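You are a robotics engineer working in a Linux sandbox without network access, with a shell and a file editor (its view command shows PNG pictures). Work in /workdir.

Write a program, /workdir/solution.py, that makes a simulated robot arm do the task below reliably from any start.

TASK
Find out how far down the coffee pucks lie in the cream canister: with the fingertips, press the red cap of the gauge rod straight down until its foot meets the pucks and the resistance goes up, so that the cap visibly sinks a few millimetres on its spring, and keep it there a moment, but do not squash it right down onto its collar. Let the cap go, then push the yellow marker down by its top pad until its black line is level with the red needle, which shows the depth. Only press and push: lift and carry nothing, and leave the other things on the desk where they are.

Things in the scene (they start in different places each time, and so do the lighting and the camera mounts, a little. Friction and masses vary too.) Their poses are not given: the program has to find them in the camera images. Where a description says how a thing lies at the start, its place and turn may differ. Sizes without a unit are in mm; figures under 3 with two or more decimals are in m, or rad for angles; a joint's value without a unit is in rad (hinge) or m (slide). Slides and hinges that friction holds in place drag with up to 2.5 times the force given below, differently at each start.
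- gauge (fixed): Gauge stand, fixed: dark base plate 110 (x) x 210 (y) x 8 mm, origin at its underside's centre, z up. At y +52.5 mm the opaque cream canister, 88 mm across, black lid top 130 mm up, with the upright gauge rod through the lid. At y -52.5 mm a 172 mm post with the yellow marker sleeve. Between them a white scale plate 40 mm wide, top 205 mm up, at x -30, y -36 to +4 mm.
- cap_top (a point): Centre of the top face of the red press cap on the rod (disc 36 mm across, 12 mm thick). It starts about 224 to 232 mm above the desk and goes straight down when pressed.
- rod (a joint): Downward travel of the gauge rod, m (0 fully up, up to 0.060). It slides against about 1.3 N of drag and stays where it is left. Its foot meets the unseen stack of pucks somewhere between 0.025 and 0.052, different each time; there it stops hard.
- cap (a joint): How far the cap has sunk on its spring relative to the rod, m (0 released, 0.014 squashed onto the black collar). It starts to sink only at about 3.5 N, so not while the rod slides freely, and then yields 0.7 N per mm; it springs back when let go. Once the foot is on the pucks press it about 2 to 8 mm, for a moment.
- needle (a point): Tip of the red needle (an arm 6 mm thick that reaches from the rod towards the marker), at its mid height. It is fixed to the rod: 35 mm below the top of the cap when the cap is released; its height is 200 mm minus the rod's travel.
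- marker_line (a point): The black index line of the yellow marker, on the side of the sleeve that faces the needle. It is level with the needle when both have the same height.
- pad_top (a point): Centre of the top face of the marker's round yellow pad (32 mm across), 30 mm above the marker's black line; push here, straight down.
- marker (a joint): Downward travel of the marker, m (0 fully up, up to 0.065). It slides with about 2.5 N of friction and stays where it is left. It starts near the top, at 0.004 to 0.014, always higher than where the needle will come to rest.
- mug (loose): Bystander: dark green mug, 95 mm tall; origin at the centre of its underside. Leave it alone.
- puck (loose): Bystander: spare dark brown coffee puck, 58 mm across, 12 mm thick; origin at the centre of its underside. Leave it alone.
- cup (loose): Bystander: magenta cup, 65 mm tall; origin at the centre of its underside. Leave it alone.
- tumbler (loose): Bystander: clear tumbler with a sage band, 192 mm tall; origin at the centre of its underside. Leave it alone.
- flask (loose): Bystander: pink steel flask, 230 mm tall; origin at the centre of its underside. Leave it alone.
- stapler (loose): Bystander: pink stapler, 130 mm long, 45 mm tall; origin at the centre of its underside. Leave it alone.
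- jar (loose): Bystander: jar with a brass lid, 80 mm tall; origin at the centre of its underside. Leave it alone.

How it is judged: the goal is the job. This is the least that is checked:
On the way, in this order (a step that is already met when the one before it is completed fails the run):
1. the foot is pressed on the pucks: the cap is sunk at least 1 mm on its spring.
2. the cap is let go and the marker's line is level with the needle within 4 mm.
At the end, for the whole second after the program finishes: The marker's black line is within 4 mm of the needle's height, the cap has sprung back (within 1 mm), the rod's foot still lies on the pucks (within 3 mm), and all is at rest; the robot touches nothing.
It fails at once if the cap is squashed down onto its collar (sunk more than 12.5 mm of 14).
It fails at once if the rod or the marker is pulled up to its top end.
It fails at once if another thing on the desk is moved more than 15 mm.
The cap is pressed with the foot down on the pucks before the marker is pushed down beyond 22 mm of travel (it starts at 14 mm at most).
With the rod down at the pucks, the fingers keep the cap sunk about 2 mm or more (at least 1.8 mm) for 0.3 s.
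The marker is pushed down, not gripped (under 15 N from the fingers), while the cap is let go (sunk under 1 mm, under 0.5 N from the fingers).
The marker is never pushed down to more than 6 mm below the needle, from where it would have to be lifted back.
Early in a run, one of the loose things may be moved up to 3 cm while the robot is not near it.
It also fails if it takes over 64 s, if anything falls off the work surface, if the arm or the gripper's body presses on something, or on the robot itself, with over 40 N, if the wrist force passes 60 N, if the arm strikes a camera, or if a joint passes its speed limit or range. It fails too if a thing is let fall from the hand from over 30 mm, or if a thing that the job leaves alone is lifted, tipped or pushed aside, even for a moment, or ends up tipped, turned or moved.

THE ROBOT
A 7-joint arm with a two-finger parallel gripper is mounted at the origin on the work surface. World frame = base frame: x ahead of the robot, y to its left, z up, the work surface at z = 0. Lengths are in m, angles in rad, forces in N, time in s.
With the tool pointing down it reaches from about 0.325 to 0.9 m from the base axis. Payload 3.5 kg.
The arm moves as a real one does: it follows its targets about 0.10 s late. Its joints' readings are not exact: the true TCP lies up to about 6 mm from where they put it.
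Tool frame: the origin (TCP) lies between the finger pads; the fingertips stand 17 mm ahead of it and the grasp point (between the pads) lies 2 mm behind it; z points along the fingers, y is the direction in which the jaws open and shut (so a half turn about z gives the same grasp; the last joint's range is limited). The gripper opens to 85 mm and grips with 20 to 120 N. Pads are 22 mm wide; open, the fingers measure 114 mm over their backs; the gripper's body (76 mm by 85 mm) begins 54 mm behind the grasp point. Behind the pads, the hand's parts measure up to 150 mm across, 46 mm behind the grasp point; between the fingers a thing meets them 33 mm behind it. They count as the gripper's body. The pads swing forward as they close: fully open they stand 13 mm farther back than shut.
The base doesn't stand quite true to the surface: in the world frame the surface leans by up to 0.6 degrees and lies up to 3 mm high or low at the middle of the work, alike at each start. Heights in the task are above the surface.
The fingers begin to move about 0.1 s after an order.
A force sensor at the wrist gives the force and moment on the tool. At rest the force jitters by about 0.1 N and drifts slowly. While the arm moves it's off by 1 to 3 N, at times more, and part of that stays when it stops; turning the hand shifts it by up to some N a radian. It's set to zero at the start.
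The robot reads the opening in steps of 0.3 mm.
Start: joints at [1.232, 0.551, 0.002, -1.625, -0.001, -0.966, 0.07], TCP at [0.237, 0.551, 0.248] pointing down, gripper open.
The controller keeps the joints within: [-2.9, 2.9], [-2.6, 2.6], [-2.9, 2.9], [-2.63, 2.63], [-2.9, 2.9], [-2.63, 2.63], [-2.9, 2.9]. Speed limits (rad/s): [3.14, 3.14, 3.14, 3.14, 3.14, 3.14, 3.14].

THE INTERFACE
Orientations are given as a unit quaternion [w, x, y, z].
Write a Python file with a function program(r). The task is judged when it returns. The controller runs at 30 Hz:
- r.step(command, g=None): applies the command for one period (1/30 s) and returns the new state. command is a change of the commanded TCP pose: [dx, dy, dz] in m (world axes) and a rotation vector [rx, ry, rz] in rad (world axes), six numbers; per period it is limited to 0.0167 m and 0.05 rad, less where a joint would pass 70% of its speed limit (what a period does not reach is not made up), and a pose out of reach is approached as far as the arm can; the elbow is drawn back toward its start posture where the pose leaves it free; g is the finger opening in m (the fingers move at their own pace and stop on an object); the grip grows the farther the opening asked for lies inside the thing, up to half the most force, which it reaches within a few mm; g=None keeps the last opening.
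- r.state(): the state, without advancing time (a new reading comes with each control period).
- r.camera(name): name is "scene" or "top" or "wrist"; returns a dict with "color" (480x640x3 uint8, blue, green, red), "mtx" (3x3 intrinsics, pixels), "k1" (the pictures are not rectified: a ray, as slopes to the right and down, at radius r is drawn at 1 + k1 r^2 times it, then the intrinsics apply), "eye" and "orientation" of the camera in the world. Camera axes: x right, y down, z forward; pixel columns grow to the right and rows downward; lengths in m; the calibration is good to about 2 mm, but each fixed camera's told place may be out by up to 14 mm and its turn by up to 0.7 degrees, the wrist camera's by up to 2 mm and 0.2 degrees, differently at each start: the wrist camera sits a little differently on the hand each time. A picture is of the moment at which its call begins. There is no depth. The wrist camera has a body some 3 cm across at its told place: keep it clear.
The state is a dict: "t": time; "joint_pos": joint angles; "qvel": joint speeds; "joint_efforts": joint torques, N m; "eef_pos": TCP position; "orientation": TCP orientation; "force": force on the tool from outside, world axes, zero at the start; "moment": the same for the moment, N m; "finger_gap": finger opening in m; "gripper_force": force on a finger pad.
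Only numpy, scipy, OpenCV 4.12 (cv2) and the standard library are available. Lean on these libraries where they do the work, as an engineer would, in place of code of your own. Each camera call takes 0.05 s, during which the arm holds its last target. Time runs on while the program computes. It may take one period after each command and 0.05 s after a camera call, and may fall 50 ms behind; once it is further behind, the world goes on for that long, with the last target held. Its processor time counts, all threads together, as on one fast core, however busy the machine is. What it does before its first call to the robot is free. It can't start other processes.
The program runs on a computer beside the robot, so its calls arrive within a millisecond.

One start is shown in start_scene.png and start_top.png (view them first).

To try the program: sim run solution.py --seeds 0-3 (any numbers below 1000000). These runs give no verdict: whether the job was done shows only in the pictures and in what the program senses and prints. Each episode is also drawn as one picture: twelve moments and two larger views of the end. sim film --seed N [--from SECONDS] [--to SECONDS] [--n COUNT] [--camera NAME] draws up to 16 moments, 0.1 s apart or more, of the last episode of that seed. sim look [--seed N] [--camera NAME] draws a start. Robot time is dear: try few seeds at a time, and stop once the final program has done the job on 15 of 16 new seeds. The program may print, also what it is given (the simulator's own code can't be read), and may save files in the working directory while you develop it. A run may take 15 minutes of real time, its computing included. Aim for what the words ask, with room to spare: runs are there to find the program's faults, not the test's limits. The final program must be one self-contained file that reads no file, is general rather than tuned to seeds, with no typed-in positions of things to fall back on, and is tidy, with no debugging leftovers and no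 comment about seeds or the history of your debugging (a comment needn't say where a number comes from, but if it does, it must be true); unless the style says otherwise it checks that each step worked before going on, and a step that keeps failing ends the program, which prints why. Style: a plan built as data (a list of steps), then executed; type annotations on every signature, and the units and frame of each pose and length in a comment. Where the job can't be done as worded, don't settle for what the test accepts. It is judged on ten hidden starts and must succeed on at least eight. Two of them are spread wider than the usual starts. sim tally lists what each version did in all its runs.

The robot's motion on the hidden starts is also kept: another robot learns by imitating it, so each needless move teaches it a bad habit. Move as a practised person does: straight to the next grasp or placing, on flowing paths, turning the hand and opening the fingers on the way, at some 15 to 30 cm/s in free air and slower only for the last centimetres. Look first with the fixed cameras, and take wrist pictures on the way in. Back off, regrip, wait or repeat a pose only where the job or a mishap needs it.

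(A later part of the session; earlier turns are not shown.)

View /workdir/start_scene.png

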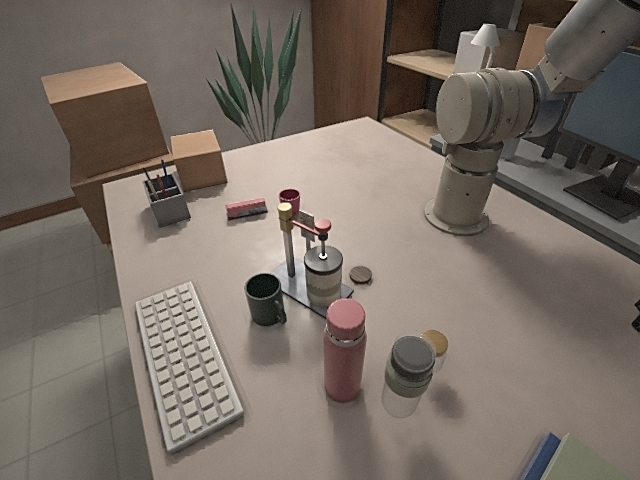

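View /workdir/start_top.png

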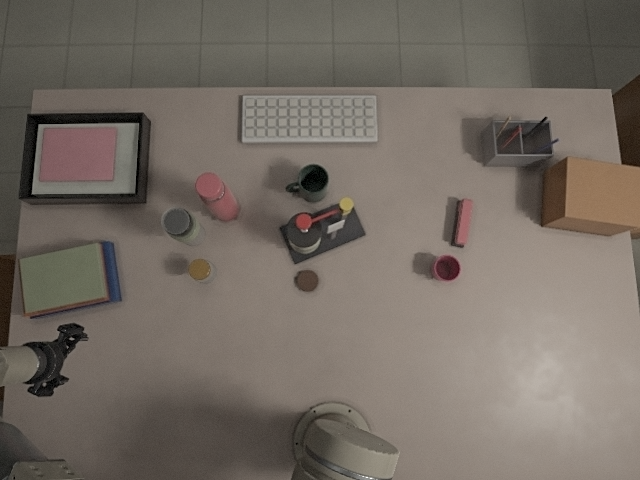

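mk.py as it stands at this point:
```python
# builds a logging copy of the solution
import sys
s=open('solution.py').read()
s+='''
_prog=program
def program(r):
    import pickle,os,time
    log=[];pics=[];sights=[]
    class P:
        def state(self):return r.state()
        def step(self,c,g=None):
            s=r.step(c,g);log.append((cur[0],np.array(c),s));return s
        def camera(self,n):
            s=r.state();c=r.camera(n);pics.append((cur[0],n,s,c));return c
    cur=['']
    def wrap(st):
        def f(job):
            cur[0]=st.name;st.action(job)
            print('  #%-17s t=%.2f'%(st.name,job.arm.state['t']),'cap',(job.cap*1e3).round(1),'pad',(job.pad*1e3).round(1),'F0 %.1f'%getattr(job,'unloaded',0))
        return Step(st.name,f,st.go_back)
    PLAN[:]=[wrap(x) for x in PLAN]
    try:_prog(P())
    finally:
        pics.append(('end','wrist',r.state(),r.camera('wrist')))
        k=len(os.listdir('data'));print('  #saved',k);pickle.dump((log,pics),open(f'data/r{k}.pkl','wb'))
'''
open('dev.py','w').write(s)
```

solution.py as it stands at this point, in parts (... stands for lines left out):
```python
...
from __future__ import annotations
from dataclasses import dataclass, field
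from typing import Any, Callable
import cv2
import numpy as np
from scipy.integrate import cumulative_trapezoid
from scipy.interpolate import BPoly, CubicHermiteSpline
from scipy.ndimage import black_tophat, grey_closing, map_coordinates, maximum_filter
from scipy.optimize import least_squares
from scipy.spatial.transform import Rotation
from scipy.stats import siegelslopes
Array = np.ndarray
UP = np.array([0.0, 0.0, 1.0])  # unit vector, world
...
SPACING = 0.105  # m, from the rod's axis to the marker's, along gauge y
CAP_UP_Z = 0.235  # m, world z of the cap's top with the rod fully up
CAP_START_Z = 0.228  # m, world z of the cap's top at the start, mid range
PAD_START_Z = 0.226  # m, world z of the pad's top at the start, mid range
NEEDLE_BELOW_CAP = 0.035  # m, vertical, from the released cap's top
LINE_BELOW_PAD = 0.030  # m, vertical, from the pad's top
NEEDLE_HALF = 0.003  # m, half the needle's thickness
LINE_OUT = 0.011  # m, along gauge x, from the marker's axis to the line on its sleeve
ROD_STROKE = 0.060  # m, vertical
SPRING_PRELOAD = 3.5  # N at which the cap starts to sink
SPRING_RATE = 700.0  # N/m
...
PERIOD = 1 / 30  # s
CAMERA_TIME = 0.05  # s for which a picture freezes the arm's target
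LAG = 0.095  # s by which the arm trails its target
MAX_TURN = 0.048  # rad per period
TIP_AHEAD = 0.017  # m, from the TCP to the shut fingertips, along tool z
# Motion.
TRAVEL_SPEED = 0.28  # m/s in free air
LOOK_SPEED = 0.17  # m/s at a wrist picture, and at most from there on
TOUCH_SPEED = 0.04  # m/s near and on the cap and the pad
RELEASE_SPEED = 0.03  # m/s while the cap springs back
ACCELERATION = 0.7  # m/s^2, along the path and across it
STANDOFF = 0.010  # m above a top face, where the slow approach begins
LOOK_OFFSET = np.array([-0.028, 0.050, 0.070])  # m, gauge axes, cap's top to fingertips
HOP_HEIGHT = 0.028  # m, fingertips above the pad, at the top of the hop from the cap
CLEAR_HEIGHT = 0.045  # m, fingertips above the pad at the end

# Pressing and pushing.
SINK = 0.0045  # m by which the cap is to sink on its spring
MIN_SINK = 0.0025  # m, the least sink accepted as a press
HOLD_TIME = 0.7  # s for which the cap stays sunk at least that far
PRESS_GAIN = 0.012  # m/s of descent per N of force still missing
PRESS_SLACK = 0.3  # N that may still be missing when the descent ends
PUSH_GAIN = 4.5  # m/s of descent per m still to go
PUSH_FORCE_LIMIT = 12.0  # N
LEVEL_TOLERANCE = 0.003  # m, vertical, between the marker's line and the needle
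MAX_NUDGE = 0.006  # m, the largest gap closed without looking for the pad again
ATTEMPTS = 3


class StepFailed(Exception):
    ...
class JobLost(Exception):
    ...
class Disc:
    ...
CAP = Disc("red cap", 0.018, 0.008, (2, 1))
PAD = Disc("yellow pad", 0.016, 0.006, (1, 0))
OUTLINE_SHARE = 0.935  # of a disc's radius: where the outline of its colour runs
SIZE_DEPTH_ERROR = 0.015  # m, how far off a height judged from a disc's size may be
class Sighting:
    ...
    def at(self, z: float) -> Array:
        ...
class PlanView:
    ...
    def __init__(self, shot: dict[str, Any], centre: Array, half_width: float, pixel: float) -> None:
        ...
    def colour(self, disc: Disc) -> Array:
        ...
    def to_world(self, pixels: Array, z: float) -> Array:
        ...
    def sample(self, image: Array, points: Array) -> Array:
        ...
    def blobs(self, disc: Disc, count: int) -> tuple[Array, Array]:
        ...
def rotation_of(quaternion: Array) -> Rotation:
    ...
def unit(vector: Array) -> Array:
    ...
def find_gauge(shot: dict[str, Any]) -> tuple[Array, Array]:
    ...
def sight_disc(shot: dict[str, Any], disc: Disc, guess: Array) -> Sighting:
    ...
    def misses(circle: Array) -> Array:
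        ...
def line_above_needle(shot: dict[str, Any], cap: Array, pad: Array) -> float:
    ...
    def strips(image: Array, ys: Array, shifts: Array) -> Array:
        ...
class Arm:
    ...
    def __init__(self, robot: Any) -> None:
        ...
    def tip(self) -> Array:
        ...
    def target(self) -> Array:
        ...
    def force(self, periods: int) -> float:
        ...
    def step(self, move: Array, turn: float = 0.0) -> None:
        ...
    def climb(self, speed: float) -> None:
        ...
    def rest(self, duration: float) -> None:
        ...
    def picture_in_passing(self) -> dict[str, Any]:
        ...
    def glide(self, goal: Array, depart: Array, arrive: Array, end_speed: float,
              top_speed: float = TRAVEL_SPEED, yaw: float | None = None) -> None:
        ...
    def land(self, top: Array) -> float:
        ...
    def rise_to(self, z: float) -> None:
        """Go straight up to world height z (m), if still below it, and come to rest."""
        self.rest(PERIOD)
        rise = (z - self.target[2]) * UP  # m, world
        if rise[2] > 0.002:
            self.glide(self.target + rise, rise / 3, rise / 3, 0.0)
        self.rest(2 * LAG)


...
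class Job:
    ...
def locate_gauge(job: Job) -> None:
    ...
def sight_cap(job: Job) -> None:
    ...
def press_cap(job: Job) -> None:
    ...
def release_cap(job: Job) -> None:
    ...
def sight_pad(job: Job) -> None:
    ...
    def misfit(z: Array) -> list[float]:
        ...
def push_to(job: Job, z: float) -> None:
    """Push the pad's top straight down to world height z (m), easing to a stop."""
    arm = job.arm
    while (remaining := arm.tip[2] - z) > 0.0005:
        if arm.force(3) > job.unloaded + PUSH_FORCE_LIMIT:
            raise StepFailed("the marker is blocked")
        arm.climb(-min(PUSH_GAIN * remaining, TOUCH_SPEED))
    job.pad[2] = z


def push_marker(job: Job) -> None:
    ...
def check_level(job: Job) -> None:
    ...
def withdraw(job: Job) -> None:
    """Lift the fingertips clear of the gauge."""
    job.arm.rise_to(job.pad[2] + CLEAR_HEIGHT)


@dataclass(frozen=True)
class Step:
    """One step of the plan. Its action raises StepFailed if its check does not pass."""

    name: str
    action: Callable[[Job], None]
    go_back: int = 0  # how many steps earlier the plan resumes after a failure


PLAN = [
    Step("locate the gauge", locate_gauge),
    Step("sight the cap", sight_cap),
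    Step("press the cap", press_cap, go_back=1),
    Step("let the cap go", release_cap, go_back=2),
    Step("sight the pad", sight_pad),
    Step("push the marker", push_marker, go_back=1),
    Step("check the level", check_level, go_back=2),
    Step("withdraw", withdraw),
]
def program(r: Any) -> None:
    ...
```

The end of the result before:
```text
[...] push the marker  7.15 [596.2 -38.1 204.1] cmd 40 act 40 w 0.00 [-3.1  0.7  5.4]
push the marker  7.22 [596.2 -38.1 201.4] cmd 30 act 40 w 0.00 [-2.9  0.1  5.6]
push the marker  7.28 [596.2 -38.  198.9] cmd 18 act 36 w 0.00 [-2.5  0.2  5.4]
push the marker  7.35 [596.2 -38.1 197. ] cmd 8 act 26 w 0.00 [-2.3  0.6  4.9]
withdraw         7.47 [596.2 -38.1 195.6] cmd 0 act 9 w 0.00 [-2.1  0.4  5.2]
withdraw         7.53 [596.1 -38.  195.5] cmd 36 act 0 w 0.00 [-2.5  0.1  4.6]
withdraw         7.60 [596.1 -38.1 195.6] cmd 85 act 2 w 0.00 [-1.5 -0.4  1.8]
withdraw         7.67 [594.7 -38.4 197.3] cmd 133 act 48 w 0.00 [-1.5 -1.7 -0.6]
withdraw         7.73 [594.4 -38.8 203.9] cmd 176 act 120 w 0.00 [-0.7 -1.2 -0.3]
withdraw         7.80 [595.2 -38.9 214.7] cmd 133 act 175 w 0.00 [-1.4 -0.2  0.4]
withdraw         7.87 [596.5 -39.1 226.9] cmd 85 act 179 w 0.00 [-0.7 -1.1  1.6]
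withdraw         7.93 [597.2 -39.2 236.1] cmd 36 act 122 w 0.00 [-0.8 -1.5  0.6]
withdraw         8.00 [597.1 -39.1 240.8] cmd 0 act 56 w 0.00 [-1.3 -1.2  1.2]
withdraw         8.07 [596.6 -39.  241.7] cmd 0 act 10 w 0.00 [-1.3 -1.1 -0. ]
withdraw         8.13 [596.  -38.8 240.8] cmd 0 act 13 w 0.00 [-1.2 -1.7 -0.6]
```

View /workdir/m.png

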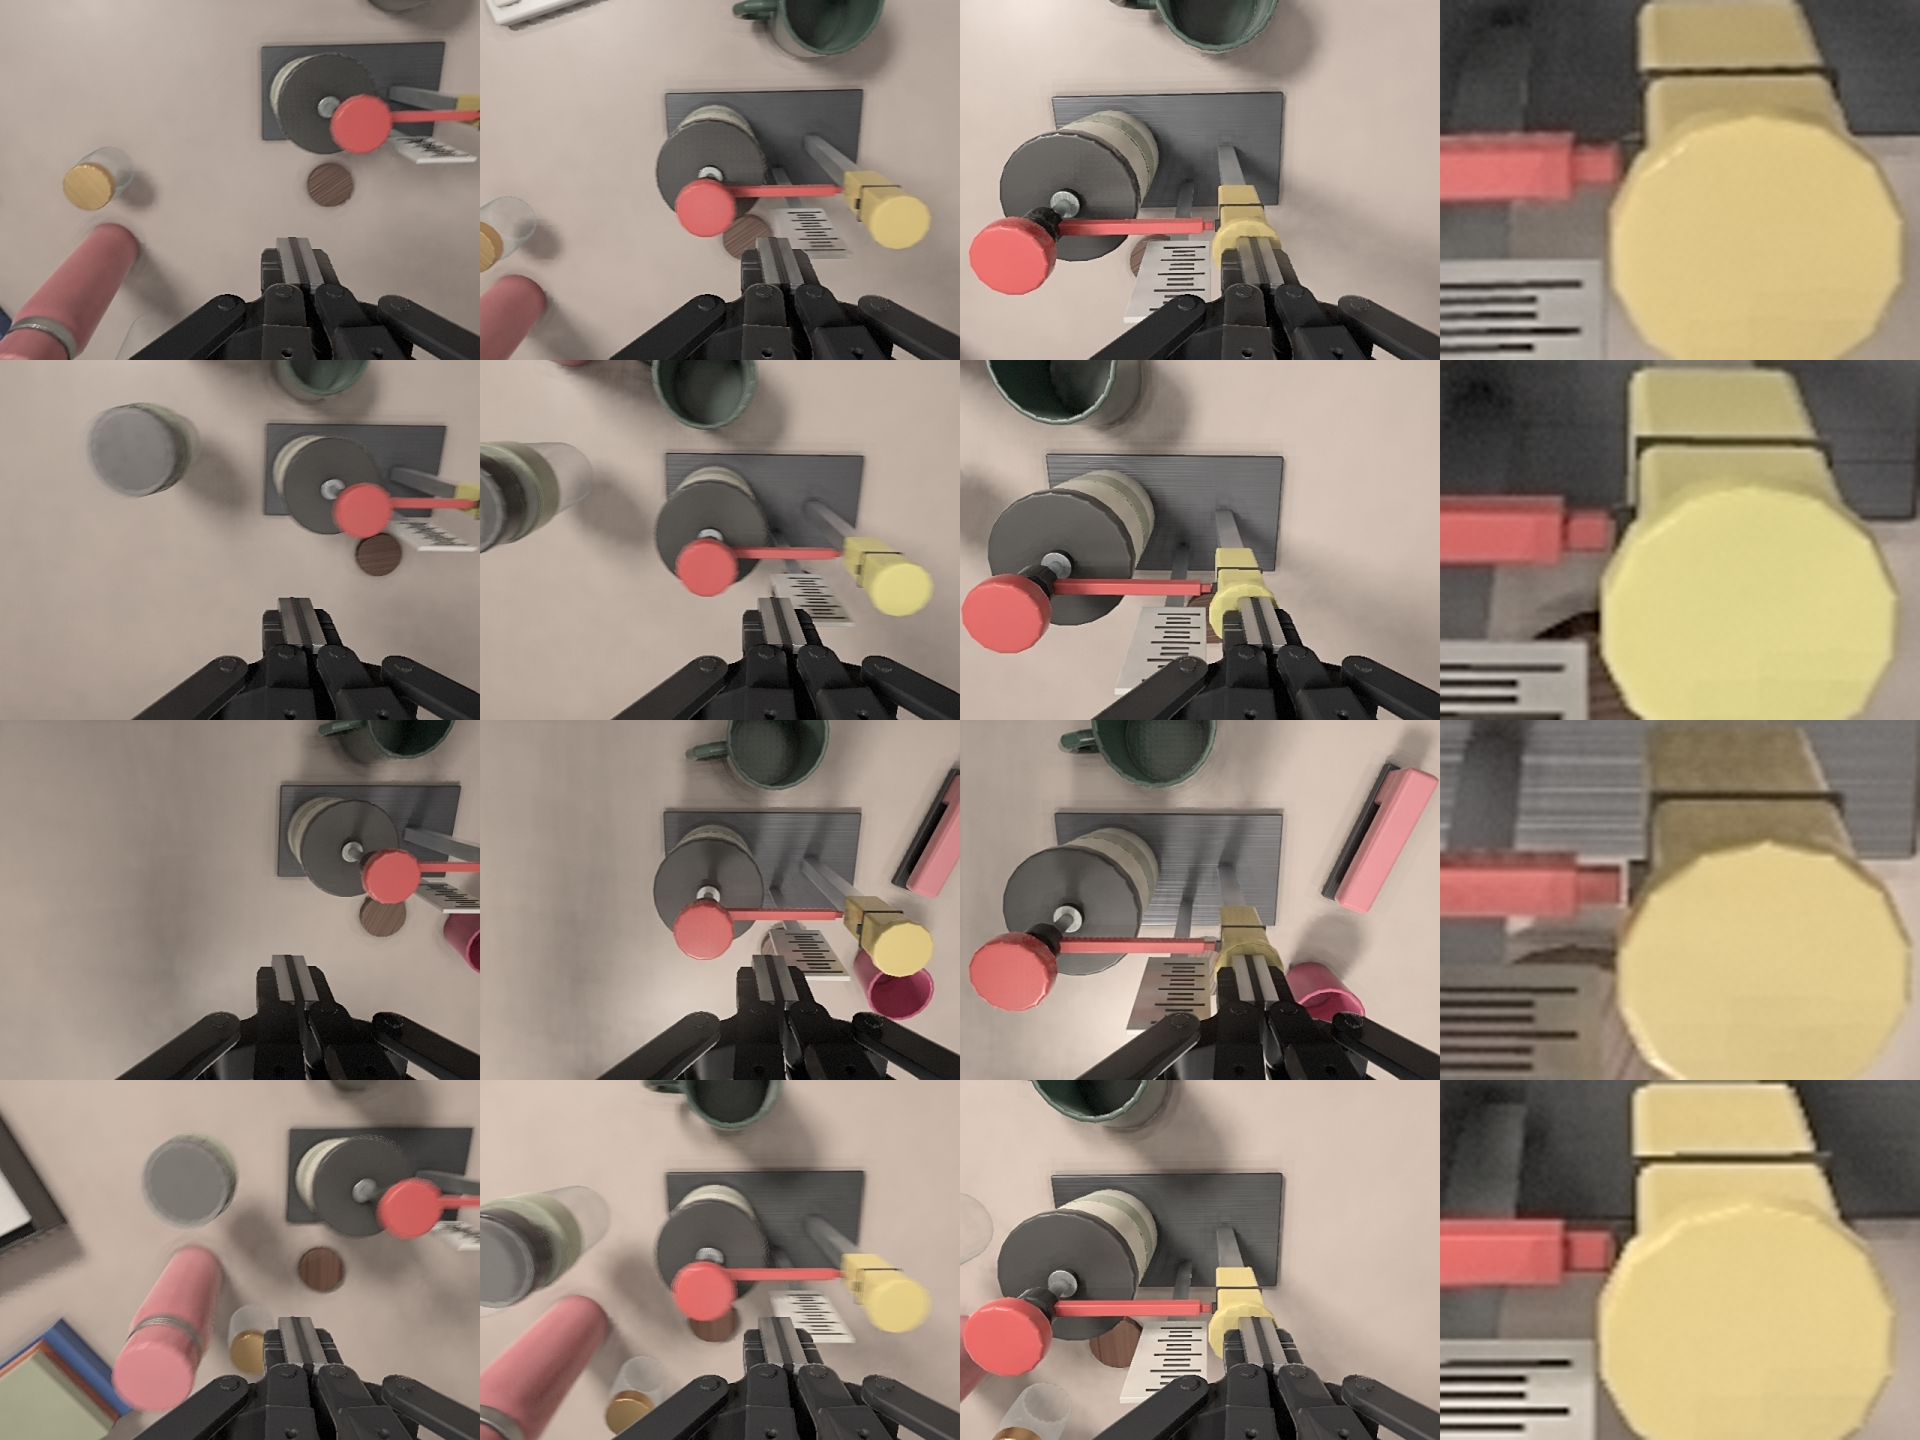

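```bash
cd /workdir; python3 - <<'E'
s=open('solution.py').read()
def rep(a,b):
    global s
    assert s.count(a)==1,a
    s=s.replace(a,b)
rep("[-0.028, 0.050, 0.070]","[-0.026, 0.043, 0.072]")
rep("(remaining := arm.tip[2] - z) > 0.0005","(remaining := arm.tip[2] + arm.lead[2] - z) > 0.0006")
rep("TOUCH_SPEED))\n    job.pad[2] = z","TOUCH_SPEED))\n    arm.rest(LAG)\n    job.pad[2] = z")
rep("PUSH_GAIN = 4.5","PUSH_GAIN = 9.0")
rep("        self.rest(PERIOD)\n        rise","        if self.velocity.any():\n            self.rest(PERIOD)\n        rise")
open('solution.py','w').write(s)
E
python3 mk.py; cp dev.py fault.py; cat >> fault.py <<'E'
_sd=sight_disc;_n={}
def once(k):
    _n[k]=_n.get(k,0)+1;return _n[k]
def sight_disc(shot,disc,guess):
    if once(disc.name)==1: raise StepFailed('injected')
    return _sd(shot,disc,guess)
def _rel(job):
    if once('rel')==1: raise StepFailed('injected')
    release_cap(job)
PLAN[3]=Step("let the cap go",_rel,2)
_pt=push_to
def push_to(job,z):
    k=once('push');_pt(job,z+{1:.012,2:.0045}.get(k,0));job.pad[2]=z if k==1 else job.pad[2]
E
sim run fault.py --seeds 11; cat solution.py
```

```text
seed 11: ran (19.48 s)
  peaks (forces smoothed over 0.04 s; joint_speed as a share of its limit): {'wrist_N': 8.11, 'joint_speed': 0.17}
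  printed:
      #locate the gauge  t=0.00 cap [512.  94. 228.] pad [468.4  -2.1 226. ] F0 0.0
    Trying again after 'sight the cap': injected.
      #sight the cap     t=3.12 cap [522.7  89.2 228. ] pad [479.   -6.8 226. ] F0 0.0
      #press the cap     t=6.42 cap [522.7  89.2 228. ] pad [479.   -6.8 226. ] F0 0.3
    Trying again after 'let the cap go': injected.
      #sight the cap     t=8.20 cap [520.3  86.4 175. ] pad [476.6  -9.7 226. ] F0 0.3
      #press the cap     t=10.30 cap [520.3  86.4 175. ] pad [476.6  -9.7 226. ] F0 0.3
    The cap was held 5.3 mm down on its spring; the pucks stop the rod at about 52 mm of travel.
      #let the cap go    t=10.73 cap [520.3  86.4 183. ] pad [476.6  -9.7 226. ] F0 0.3
    Trying again after 'sight the pad': injected.
      #sight the pad     t=12.37 cap [520.3  86.4 183. ] pad [475.6  -7.5 217.8] F0 0.3
      #push the marker   t=14.07 cap [520.3  86.4 183. ] pad [475.6  -7.5 178. ] F0 0.2
    Trying again after 'check the level': the line is still 11.1 mm above the needle.
      #sight the pad     t=15.77 cap [520.3  86.4 183. ] pad [475.3  -7.5 183.6] F0 0.2
      #push the marker   t=17.03 cap [520.3  86.4 183. ] pad [475.3  -7.5 182.5] F0 0.3
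    The marker's line is level with the needle (+0.1 mm).
      #check the level   t=17.38 cap [520.3  86.4 183. ] pad [475.3  -7.5 179.1] F0 0.3
      #withdraw          t=18.13 cap [520.3  86.4 183. ] pad [475.3  -7.5 179.1] F0 0.3
      #saved 9
seed 11 drawn, picture: /workdir/pics/film_10_11.png
1 run
"""Read the puck gauge: press its rod onto the pucks, then set the marker to the needle.

The top camera finds the gauge and wrist pictures taken on the way in refine the cap and
the pad. The shut fingertips press the cap under force control. The height at which the
cap stops following them back up gives the needle's height, and so the depth to which the
pad is pushed. A last wrist picture checks the marker against the needle.

Units are m, rad, N and s. "World" is the robot's base frame (z up). "Gauge" axes are the
stand's: y from the marker to the rod, z up, x away from the scale plate.
"""
from __future__ import annotations

from dataclasses import dataclass, field
from typing import Any, Callable

import cv2
import numpy as np
from scipy.integrate import cumulative_trapezoid
from scipy.interpolate import BPoly, CubicHermiteSpline
from scipy.ndimage import black_tophat, grey_closing, map_coordinates, maximum_filter
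from scipy.optimize import least_squares
from scipy.spatial.transform import Rotation
from scipy.stats import siegelslopes

Array = np.ndarray
UP = np.array([0.0, 0.0, 1.0])  # unit vector, world

# The gauge.
SPACING = 0.105  # m, from the rod's axis to the marker's, along gauge y
CAP_UP_Z = 0.235  # m, world z of the cap's top with the rod fully up
CAP_START_Z = 0.228  # m, world z of the cap's top at the start, mid range
PAD_START_Z = 0.226  # m, world z of the pad's top at the start, mid range
NEEDLE_BELOW_CAP = 0.035  # m, vertical, from the released cap's top
LINE_BELOW_PAD = 0.030  # m, vertical, from the pad's top
NEEDLE_HALF = 0.003  # m, half the needle's thickness
LINE_OUT = 0.011  # m, along gauge x, from the marker's axis to the line on its sleeve
ROD_STROKE = 0.060  # m, vertical
SPRING_PRELOAD = 3.5  # N at which the cap starts to sink
SPRING_RATE = 700.0  # N/m

# The robot.
PERIOD = 1 / 30  # s
CAMERA_TIME = 0.05  # s for which a picture freezes the arm's target
LAG = 0.095  # s by which the arm trails its target
MAX_TURN = 0.048  # rad per period
TIP_AHEAD = 0.017  # m, from the TCP to the shut fingertips, along tool z

# Motion.
TRAVEL_SPEED = 0.28  # m/s in free air
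LOOK_SPEED = 0.17  # m/s at a wrist picture, and at most from there on
TOUCH_SPEED = 0.04  # m/s near and on the cap and the pad
RELEASE_SPEED = 0.03  # m/s while the cap springs back
ACCELERATION = 0.7  # m/s^2, along the path and across it
STANDOFF = 0.010  # m above a top face, where the slow approach begins
LOOK_OFFSET = np.array([-0.026, 0.043, 0.072])  # m, gauge axes, cap's top to fingertips
HOP_HEIGHT = 0.028  # m, fingertips above the pad, at the top of the hop from the cap
CLEAR_HEIGHT = 0.045  # m, fingertips above the pad at the end

# Pressing and pushing.
SINK = 0.0045  # m by which the cap is to sink on its spring
MIN_SINK = 0.0025  # m, the least sink accepted as a press
HOLD_TIME = 0.7  # s for which the cap stays sunk at least that far
PRESS_GAIN = 0.012  # m/s of descent per N of force still missing
PRESS_SLACK = 0.3  # N that may still be missing when the descent ends
PUSH_GAIN = 9.0  # m/s of descent per m still to go
PUSH_FORCE_LIMIT = 12.0  # N
LEVEL_TOLERANCE = 0.003  # m, vertical, between the marker's line and the needle
MAX_NUDGE = 0.006  # m, the largest gap closed without looking for the pad again
ATTEMPTS = 3


class StepFailed(Exception):
    """A step's check did not pass; the message says why."""


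class JobLost(Exception):
    """Something that trying again cannot mend; the message says what."""


# ---------------------------------------------------------------- seeing


@dataclass(frozen=True)
class Disc:
    """A level, coloured disc: the cap or the pad."""

    name: str
    radius: float  # m
    wall: float  # m, vertical: how much of its side shows its colour from above
    channels: tuple[int, int]  # its colour shows as the first BGR channel minus the second


CAP = Disc("red cap", 0.018, 0.008, (2, 1))
PAD = Disc("yellow pad", 0.016, 0.006, (1, 0))
OUTLINE_SHARE = 0.935  # of a disc's radius: where the outline of its colour runs
SIZE_DEPTH_ERROR = 0.015  # m, how far off a height judged from a disc's size may be


@dataclass(frozen=True)
class Sighting:
    """The line of sight from a camera to the centre of a disc's top face."""

    eye: Array  # m, world
    ray: Array  # direction, world
    z_by_size: float  # m, world: a rough height of the top, from how large the disc looks

    def at(self, z: float) -> Array:
        """The point of the line at world height z (m): m, world."""
        return self.eye + self.ray * (z - self.eye[2]) / self.ray[2]


class PlanView:
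    """A picture redrawn as if its camera looked straight down: world x right, world y up."""

    def __init__(self, shot: dict[str, Any], centre: Array, half_width: float, pixel: float) -> None:
        """centre: m, world. half_width and pixel: m, in the level plane through centre."""
        self.eye = np.asarray(shot["eye"])  # m, world
        self.centre = centre
        self.pixel = pixel
        self.middle = round(half_width / pixel)  # column and row of centre
        offset = (centre - self.eye) / pixel
        intrinsics = np.array([[-offset[2], 0.0, self.middle - offset[0]],
                               [0.0, -offset[2], self.middle + offset[1]],
                               [0.0, 0.0, 1.0]])
        turn = np.diag([1.0, -1.0, -1.0]) @ rotation_of(shot["orientation"]).as_matrix()
        maps = cv2.initUndistortRectifyMap(shot["mtx"], np.array([shot["k1"], 0.0, 0.0, 0.0]), turn,
                                           intrinsics, (2 * self.middle + 1,) * 2, cv2.CV_32FC1)
        self.image = cv2.remap(shot["color"], *maps, cv2.INTER_LINEAR).astype(np.float32)

    def colour(self, disc: Disc) -> Array:
        """How strongly each pixel shows the disc's colour, in grey levels."""
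        more, less = disc.channels
        return np.maximum(self.image[..., more] - self.image[..., less], 0.0)

    def to_world(self, pixels: Array, z: float) -> Array:
        """Where the rays of pixels (column, row) reach world height z (m): xy, m, world."""
        in_plane = self.centre[:2] + (pixels - self.middle) * [self.pixel, -self.pixel]
        stretch = (self.eye[2] - z) / (self.eye[2] - self.centre[2])
        return self.eye[:2] + (in_plane - self.eye[:2]) * stretch

    def sample(self, image: Array, points: Array) -> Array:
        """The values of an image of this view at points (..., 3; m, world)."""
        stretch = (self.eye[2] - self.centre[2]) / (self.eye[2] - points[..., 2:])
        in_plane = self.eye[:2] + (points[..., :2] - self.eye[:2]) * stretch
        offset = (in_plane - self.centre[:2]) / self.pixel
        return map_coordinates(image, [self.middle - offset[..., 1], self.middle + offset[..., 0]], order=1)

    def blobs(self, disc: Disc, count: int) -> tuple[Array, Array]:
        """The strongest spots of the disc's colour and size: pixels, and contrasts in grey levels."""
        radius = disc.radius / self.pixel
        reach = int(1.5 * radius)
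        distance = np.hypot(*np.mgrid[-reach:reach + 1, -reach:reach + 1])
        inside = distance <= 0.9 * radius
        around = (distance > 1.1 * radius) & (distance <= reach)
        contrast = cv2.filter2D(self.colour(disc), -1, inside / inside.sum() - around / around.sum())
        rows, columns = np.nonzero((contrast == maximum_filter(contrast, reach)) & (contrast > 12.0))
        best = np.argsort(-contrast[rows, columns])[:count]
        return np.column_stack([columns, rows])[best], contrast[rows, columns][best]


def rotation_of(quaternion: Array) -> Rotation:
    """The rotation of a [w, x, y, z] quaternion."""
    return Rotation.from_quat(quaternion, scalar_first=True)


def unit(vector: Array) -> Array:
    """The vector scaled to length one."""
    return vector / np.linalg.norm(vector)


def find_gauge(shot: dict[str, Any]) -> tuple[Array, Array]:
    """Rough tops of the cap and the pad (m, world) from a fixed camera.

    They are a red and a yellow spot the right distance apart, with the red needle between.
    """
    reach_middle = np.array([0.55, 0.0, CAP_START_Z])  # m, world
    view = PlanView(shot, reach_middle, half_width=0.5, pixel=0.002)
    red = view.colour(CAP)
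    pads = list(zip(*view.blobs(PAD, 8)))
    best_score, best = 0.0, None
    for cap_pixel, cap_contrast in zip(*view.blobs(CAP, 16)):
        cap = np.append(view.to_world(cap_pixel, CAP_START_Z), CAP_START_Z)
        for pad_pixel, pad_contrast in pads:
            pad = np.append(view.to_world(pad_pixel, PAD_START_Z), PAD_START_Z)
            along = (pad - cap) * [1, 1, 0]
            if abs(np.linalg.norm(along) - SPACING) > 0.015:
                continue
            needle = cap - NEEDLE_BELOW_CAP * UP + np.outer(np.linspace(0.3, 0.7, 9), along)
            sideways = np.outer(np.linspace(-0.014, 0.014, 15), np.cross(unit(along), UP))  # m, world
            profile = np.median(view.sample(red, needle[:, None] + sideways), axis=0)
            needle_contrast = profile.max() - max(profile[0], profile[-1])
            score = cap_contrast * pad_contrast * needle_contrast
            if needle_contrast > 12.0 and score > best_score:
                best_score, best = score, (cap, pad)
    if best is None:
        raise StepFailed("no red cap with a needle and a yellow pad beside it is in view")
    return best


def sight_disc(shot: dict[str, Any], disc: Disc, guess: Array) -> Sighting:
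    """Fit a disc's outline in a wrist picture, near the guess of its top (m, world)."""
    view = PlanView(shot, guess, half_width=0.065, pixel=0.0006)
    spots, _ = view.blobs(disc, 1)
    if not len(spots):
        raise StepFailed(f"the {disc.name} is not in the wrist picture")
    colour = cv2.GaussianBlur(view.colour(disc), (0, 0), 0.8)
    radius = disc.radius / view.pixel  # pixels
    rows, columns = np.indices(colour.shape)
    face = np.hypot(columns - spots[0, 0], rows - spots[0, 1]) < 0.7 * radius
    mask = (colour > 0.55 * np.median(colour[face])).astype(np.uint8)
    contours, _ = cv2.findContours(mask, cv2.RETR_EXTERNAL, cv2.CHAIN_APPROX_NONE)
    outline = np.vstack(contours)[:, 0]
    outline = outline[np.abs(np.linalg.norm(outline - spots[0], axis=1) - radius) < 0.4 * radius]
    if len(outline) < 2 * radius:
        raise StepFailed(f"the {disc.name} shows too little outline")
    upper = view.to_world(outline, guess[2])  # xy, m, world: each ray at the top face's height
    run = view.to_world(outline, guess[2] - disc.wall) - upper  # and its way on down the wall

    def misses(circle: Array) -> Array:
        """By how many pixels each outline ray passes wide of the disc (x, y, radius; m, world)."""
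        share = np.sum((circle[:2] - upper) * run, axis=1) / (np.sum(run * run, axis=1) + 1e-12)
        nearest = upper + np.clip(share, 0.0, 1.0)[:, None] * run
        return (np.linalg.norm(nearest - circle[:2], axis=1) - circle[2]) / view.pixel

    circle = np.append(view.to_world(spots[0], guess[2]), disc.radius)
    for loss in ("soft_l1", "arctan"):
        circle = least_squares(misses, circle, loss=loss, x_scale=0.001, ftol=1e-3, max_nfev=12).x
    if np.count_nonzero(np.abs(misses(circle)) < 1.2) < 2.4 * radius:
        raise StepFailed(f"the outline in the wrist picture does not fit the {disc.name}")
    ray = np.append(circle[:2], guess[2]) - view.eye
    return Sighting(view.eye, ray, view.eye[2] + ray[2] * OUTLINE_SHARE * disc.radius / circle[2])


def line_above_needle(shot: dict[str, Any], cap: Array, pad: Array) -> float:
    """How far (m, vertical) the marker's line is above the needle, from a wrist picture.

    cap and pad are their tops (m, world). The camera looks down from the gauge's +x side, so a
    line that is too high shows too close to the needle's far top edge, extended to the marker.
    """
    gauge_y = unit((cap - pad) * [1, 1, 0])
    gauge_x = np.cross(gauge_y, UP)
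    origin = pad - LINE_BELOW_PAD * UP  # m, world; xs and ys are m from here, in gauge axes
    view = PlanView(shot, origin + 0.025 * gauge_y, half_width=0.055, pixel=0.0004)
    pitch = 0.0002  # m
    xs = np.arange(-0.015, 0.028, pitch)

    def strips(image: Array, ys: Array, shifts: Array) -> Array:
        """One profile of the image along xs for each y (m), shifted along x (m)."""
        return view.sample(image, origin + ys[:, None, None] * gauge_y + (xs + shifts[:, None])[..., None] * gauge_x)

    ys = np.linspace(0.026, 0.066, 30)
    red = strips(view.colour(CAP), ys, np.zeros_like(ys))
    rising = np.maximum(np.gradient(red, axis=1), 0.0) + 1e-9
    rough = xs[np.argmax(red > 0.6 * red.max(axis=1, keepdims=True), axis=1)]
    weights = rising * (np.abs(xs - rough[:, None]) < 0.0015)
    edges = weights @ xs / weights.sum(axis=1)
    slope, edge_x = siegelslopes(edges, ys)
    if np.median(red.max(axis=1)) < 30.0 or np.median(np.abs(edges - edge_x - slope * ys)) > 0.0005:
        raise StepFailed("the needle is not clear in the wrist picture")

    ys = np.linspace(-0.006, 0.006, 15)
    brightness = np.median(strips(view.image[..., 1], ys, slope * ys), axis=0)
    yellow = np.median(strips(view.colour(PAD), ys, slope * ys), axis=0)
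    darkness = black_tophat(brightness, 15) * (grey_closing(yellow, 21) > 20.0) * (xs > edge_x + 0.005)
    peak = int(np.argmax(darkness))
    if darkness[peak] < 0.25 * (brightness[peak] + darkness[peak]):
        raise StepFailed("the marker's line is not clear in the wrist picture")
    line_x = np.average(xs, weights=darkness * (np.abs(xs - xs[peak]) < 0.001))

    eye_x, eye_z = (view.eye - origin) @ gauge_x, (view.eye - origin)[2]  # m
    axis_x = edge_x + (eye_x - edge_x) * NEEDLE_HALF / eye_z + NEEDLE_HALF  # m, of the needle's middle
    return float(eye_z * (axis_x + LINE_OUT - line_x) / (eye_x - line_x))


# ---------------------------------------------------------------- moving


class Arm:
    """Moves the shut fingertips, with the tool pointing down, and keeps a trace of what they feel."""

    def __init__(self, robot: Any) -> None:
        self.robot = robot
        self.state = robot.state()
        tool_x = rotation_of(self.state["orientation"]).apply([1.0, 0.0, 0.0])
        self.yaw = float(np.arctan2(tool_x[1], tool_x[0]))  # rad, of tool x about world z, as ordered
        self.velocity = np.zeros(3)  # m/s, world, as last ordered
        self.lead = np.zeros(3)  # m, world: the ordered way that the arm has yet to follow
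        self.heights: list[float] = []  # m, world z of the fingertips, one per period
        self.forces: list[float] = []  # N, along world z, one per period
        self._times = [self.state["t"]]
        self._orders = [self.tip]  # m, world: the running sum of the ordered moves
        self._drift = np.zeros(3)  # m, world: where the fingertips end up, less that sum

    @property
    def tip(self) -> Array:
        """Where the fingertips are: m, world."""
        return self.state["eef_pos"] + rotation_of(self.state["orientation"]).apply([0.0, 0.0, TIP_AHEAD])

    @property
    def target(self) -> Array:
        """Where the fingertips will be once they have caught up with the orders: m, world."""
        return self._orders[-1] + self._drift

    def force(self, periods: int) -> float:
        """The upward force reading (N, world z), averaged over the last periods."""
        return float(np.mean(self.forces[-periods:]))

    def step(self, move: Array, turn: float = 0.0) -> None:
        """Order one period's move (m, world) and turn (rad, about world z)."""
        turn = float(np.clip(turn, -MAX_TURN, MAX_TURN))
        self.state = self.robot.step(np.append(move, [0.0, 0.0, turn]), 0.0)
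        self.yaw += turn
        self.velocity = move / PERIOD
        self._times.append(self.state["t"])
        self._orders.append(self._orders[-1] + move)
        trailing = [np.interp(self.state["t"] - LAG, self._times[-8:], axis)
                    for axis in np.transpose(self._orders[-8:])]
        self.lead = self._orders[-1] - trailing
        tip = self.tip
        self._drift += 0.05 * (tip - trailing - self._drift)
        self.heights.append(tip[2])
        self.forces.append(self.state["force"][2])

    def climb(self, speed: float) -> None:
        """One period straight up (or down, if negative), easing to the speed (m/s, world z)."""
        change = np.clip(speed - self.velocity[2], -ACCELERATION * PERIOD, ACCELERATION * PERIOD)
        self.step((self.velocity[2] + change) * PERIOD * UP)

    def rest(self, duration: float) -> None:
        """Keep the target for the duration (s)."""
        for _ in range(round(duration / PERIOD)):
            self.step(np.zeros(3))

    def picture_in_passing(self) -> dict[str, Any]:
        """A wrist picture on the move; a longer stride either side of it keeps the arm flowing."""
        velocity = self.velocity
        stride = velocity * (PERIOD + CAMERA_TIME / 2)  # m, world
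        self.step(stride)
        shot = self.robot.camera("wrist")
        self.step(stride)
        self.velocity = velocity
        return shot

    def glide(self, goal: Array, depart: Array, arrive: Array, end_speed: float,
              top_speed: float = TRAVEL_SPEED, yaw: float | None = None) -> None:
        """Flow along a Bezier curve to the goal (m, world), turning to the yaw (rad) on the way.

        depart and arrive are the curve's handles (m, world); speeds are in m/s. A hand that
        is already moving departs along its present course.
        """
        speed = np.linalg.norm(self.velocity)
        if speed > 0.01:
            depart = unit(self.velocity) * np.linalg.norm(depart)
        start, start_yaw = self.target, self.yaw
        turn = 0.0 if yaw is None else yaw - start_yaw
        curve = BPoly(np.array([start, start + depart, goal - arrive, goal])[:, None], [0.0, 1.0])
        u = np.linspace(0.0, 1.0, 80)
        tangent = curve(u, 1)
        rate = np.linalg.norm(tangent, axis=1) + 1e-6
        way = cumulative_trapezoid(rate, u, initial=0.0)  # m along the curve
        curvature = np.linalg.norm(np.cross(tangent, curve(u, 2)), axis=1) / rate**3
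        limits = np.clip(np.sqrt(ACCELERATION / (curvature + 1e-6)), RELEASE_SPEED, top_speed)
        limits[[0, -1]] = speed, end_speed
        speeds = np.sqrt(np.min(limits**2 + 2 * ACCELERATION * np.abs(way[:, None] - way), axis=1))
        times = np.append(0.0, np.cumsum(2 * np.diff(way) / (speeds[1:] + speeds[:-1])))
        shares = np.linspace(0.0, 1.0, max(round(times[-1] / PERIOD), 1) + 1)
        ways = CubicHermiteSpline(times, way, speeds)(shares * times[-1])
        for move, share in zip(np.diff(curve(np.interp(ways, way, u)), axis=0), shares[1:]):
            self.step(move, start_yaw + turn * share**2 * (3 - 2 * share) - self.yaw)

    def land(self, top: Array) -> float:
        """Swing down to just above a top face (m, world); returns the unloaded force reading (N)."""
        goal = top + STANDOFF * UP
        way = goal - self.target
        first = len(self.forces)
        self.glide(goal, 0.4 * way, -max(-0.5 * way[2], 0.012) * UP, TOUCH_SPEED, LOOK_SPEED)
        return self.force(len(self.forces) - first)

    def rise_to(self, z: float) -> None:
        """Go straight up to world height z (m), if still below it, and come to rest."""
        if self.velocity.any():
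            self.rest(PERIOD)
        rise = (z - self.target[2]) * UP  # m, world
        if rise[2] > 0.002:
            self.glide(self.target + rise, rise / 3, rise / 3, 0.0)
        self.rest(2 * LAG)


# ---------------------------------------------------------------- the job


@dataclass
class Job:
    """The robot and what it has learnt so far."""

    robot: Any
    arm: Arm
    cap: Array = field(init=False)  # m, world: centre of the released cap's top
    pad: Array = field(init=False)  # m, world: centre of the pad's top
    yaw: float = field(init=False)  # rad, of gauge x about world z
    unloaded: float = field(init=False)  # N, the upward force reading with nothing touched
    setbacks: int = 0  # failures since the last step that worked


def locate_gauge(job: Job) -> None:
    """Find the cap and the pad roughly, with the top camera."""
    job.cap, job.pad = find_gauge(job.robot.camera("top"))
    gauge_y = job.cap - job.pad
    job.yaw = float(np.arctan2(-gauge_y[0], gauge_y[1]))


def sight_cap(job: Job) -> None:
    """Arc over the tall bystanders towards the cap and refine its place from a wrist picture."""
    offset = Rotation.from_euler("z", job.yaw).apply(LOOK_OFFSET) * (1 + 0.4 * job.setbacks)  # m, world
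    look = np.append(job.cap[:2], CAP_START_Z) + offset
    way = look - job.arm.target
    distance = np.linalg.norm(way)
    job.arm.glide(look, 0.05 * way + min(0.085, 0.3 * distance) * UP,
                  0.2 * distance * unit(-offset * [1, 1, 0.25]), LOOK_SPEED, yaw=job.yaw)
    sighting = sight_disc(job.arm.picture_in_passing(), CAP, job.cap)
    z = job.cap[2]  # m, world
    if abs(sighting.z_by_size - z) > SIZE_DEPTH_ERROR:
        z = float(np.clip(sighting.z_by_size, CAP_UP_Z - ROD_STROKE, CAP_UP_Z))
    job.pad[:2] += sighting.at(z)[:2] - job.cap[:2]
    job.cap = sighting.at(z)


def press_cap(job: Job) -> None:
    """Press the rod down until the spring under the cap yields, and keep it there a moment."""
    arm = job.arm
    job.unloaded = arm.land(job.cap)
    wanted = job.unloaded + SPRING_PRELOAD + SPRING_RATE * SINK  # N
    enough = job.unloaded + SPRING_PRELOAD + SPRING_RATE * MIN_SINK  # N
    held = 0.0  # s
    while held < HOLD_TIME:
        if arm.tip[2] < CAP_UP_Z - ROD_STROKE - 0.010:
            raise StepFailed("no resistance within the rod's stroke")
        # The way still to be followed counts as force already, so the trailing arm does not overshoot.
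        missing = wanted - arm.force(2) + SPRING_RATE * arm.lead[2]  # N
        arm.climb(-min(PRESS_GAIN * missing, TOUCH_SPEED) if missing > PRESS_SLACK else 0.0)
        held = held + PERIOD if arm.force(3) > enough else 0.0


def release_cap(job: Job) -> None:
    """Let the cap spring back, and find the height at which it parts from the fingertips."""
    arm = job.arm
    first = len(arm.heights) - 4
    held_z = arm.tip[2]  # m, world
    while max(arm.forces[-4:]) > job.unloaded + SPRING_PRELOAD / 2 and arm.tip[2] < held_z + 0.018:
        arm.climb(RELEASE_SPEED)
    heights, forces = np.array(arm.heights[first:]), np.array(arm.forces[first:])
    tops = np.arange(held_z, heights[-1], 0.0001)  # m, world z: candidates for the released cap's top
    sunk = tops[:, None] - heights
    spring = (SPRING_PRELOAD + SPRING_RATE * np.maximum(sunk, 0.0)) * np.clip(0.5 + sunk / 0.0008, 0.0, 1.0)
    misfit = np.std(forces - spring, axis=1)  # N
    top_z = float(tops[np.argmin(misfit)])
    if misfit.min() > 1.2 or top_z - held_z < MIN_SINK:
        raise StepFailed("the cap was not felt to spring back far enough")
    print(f"The cap was held {1000 * (top_z - held_z):.1f} mm down on its spring; "
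          f"the pucks stop the rod at about {1000 * (CAP_UP_Z - top_z):.0f} mm of travel.")
    job.cap[2] = top_z


def sight_pad(job: Job) -> None:
    """Hop towards the pad and refine its place from a wrist picture at the top of the hop."""
    along = (job.pad - job.cap) * [1, 1, 0]
    look = np.append(job.pad[:2], PAD_START_Z) - 0.6 * along + HOP_HEIGHT * (1 + job.setbacks) * UP
    rise = max(look[2] - job.arm.target[2], 0.005)  # m
    job.arm.glide(look, 0.6 * rise * UP, 0.25 * along, LOOK_SPEED, LOOK_SPEED)
    sighting = sight_disc(job.arm.picture_in_passing(), PAD, job.pad)

    def misfit(z: Array) -> list[float]:
        """How badly a pad at world height z (m) suits its spacing from the rod, and its size."""
        spacing = np.linalg.norm((sighting.at(z[0]) - job.cap)[:2])
        return [(spacing - SPACING) / 0.004, (z[0] - sighting.z_by_size) / SIZE_DEPTH_ERROR]

    fit = least_squares(misfit, [job.pad[2]], x_scale=0.001, ftol=1e-3)
    if np.abs(fit.fun).max() > 1.5:
        raise StepFailed("the yellow disc in view is not where the pad should be")
    job.pad = sighting.at(fit.x[0])


def push_to(job: Job, z: float) -> None:
    """Push the pad's top straight down to world height z (m), easing to a stop."""
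    arm = job.arm
    while (remaining := arm.tip[2] + arm.lead[2] - z) > 0.0006:
        if arm.force(3) > job.unloaded + PUSH_FORCE_LIMIT:
            raise StepFailed("the marker is blocked")
        arm.climb(-min(PUSH_GAIN * remaining, TOUCH_SPEED))
    arm.rest(LAG)
    job.pad[2] = z


def push_marker(job: Job) -> None:
    """Push the pad to the height that puts the line level with the needle."""
    job.unloaded = job.arm.land(job.pad)
    push_to(job, job.cap[2] - NEEDLE_BELOW_CAP + LINE_BELOW_PAD)


def check_level(job: Job) -> None:
    """With the fingertips still on the pad, see that line and needle are level; nudge it if high."""
    gap = line_above_needle(job.robot.camera("wrist"), job.cap, job.pad)  # m
    if LEVEL_TOLERANCE < gap <= MAX_NUDGE:
        push_to(job, job.pad[2] - gap + LEVEL_TOLERANCE / 3)
        gap = line_above_needle(job.robot.camera("wrist"), job.cap, job.pad)
    if gap < -LEVEL_TOLERANCE:
        raise JobLost(f"the line is {-1000 * gap:.1f} mm below the needle and may not be lifted")
    if gap > LEVEL_TOLERANCE:
        job.pad[2] += gap
        raise StepFailed(f"the line is still {1000 * gap:.1f} mm above the needle")
    print(f"The marker's line is level with the needle ({1000 * gap:+.1f} mm).")


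def withdraw(job: Job) -> None:
    """Lift the fingertips clear of the gauge."""
    job.arm.rise_to(job.pad[2] + CLEAR_HEIGHT)


@dataclass(frozen=True)
class Step:
    """One step of the plan. Its action raises StepFailed if its check does not pass."""

    name: str
    action: Callable[[Job], None]
    go_back: int = 0  # how many steps earlier the plan resumes after a failure


PLAN = [
    Step("locate the gauge", locate_gauge),
    Step("sight the cap", sight_cap),
    Step("press the cap", press_cap, go_back=1),
    Step("let the cap go", release_cap, go_back=2),
    Step("sight the pad", sight_pad),
    Step("push the marker", push_marker, go_back=1),
    Step("check the level", check_level, go_back=2),
    Step("withdraw", withdraw),
]


def program(r: Any) -> None:
    """Carry out the plan; a step that keeps failing ends it, with the hand clear of the gauge."""
    cv2.setNumThreads(1)
    job = Job(r, Arm(r))
    failures = [0] * len(PLAN)
    index = 0
    while index < len(PLAN):
        step = PLAN[index]
        try:
            step.action(job)
        except (StepFailed, JobLost) as trouble:
            failures[index] += 1
            job.setbacks += 1
            job.arm.rise_to(CAP_UP_Z + STANDOFF)
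            if isinstance(trouble, JobLost) or failures[index] == ATTEMPTS:
                print(f"Giving up at '{step.name}': {trouble}.")
                return
            print(f"Trying again after '{step.name}': {trouble}.")
            index -= step.go_back
        else:
            job.setbacks = 0
            index += 1
```

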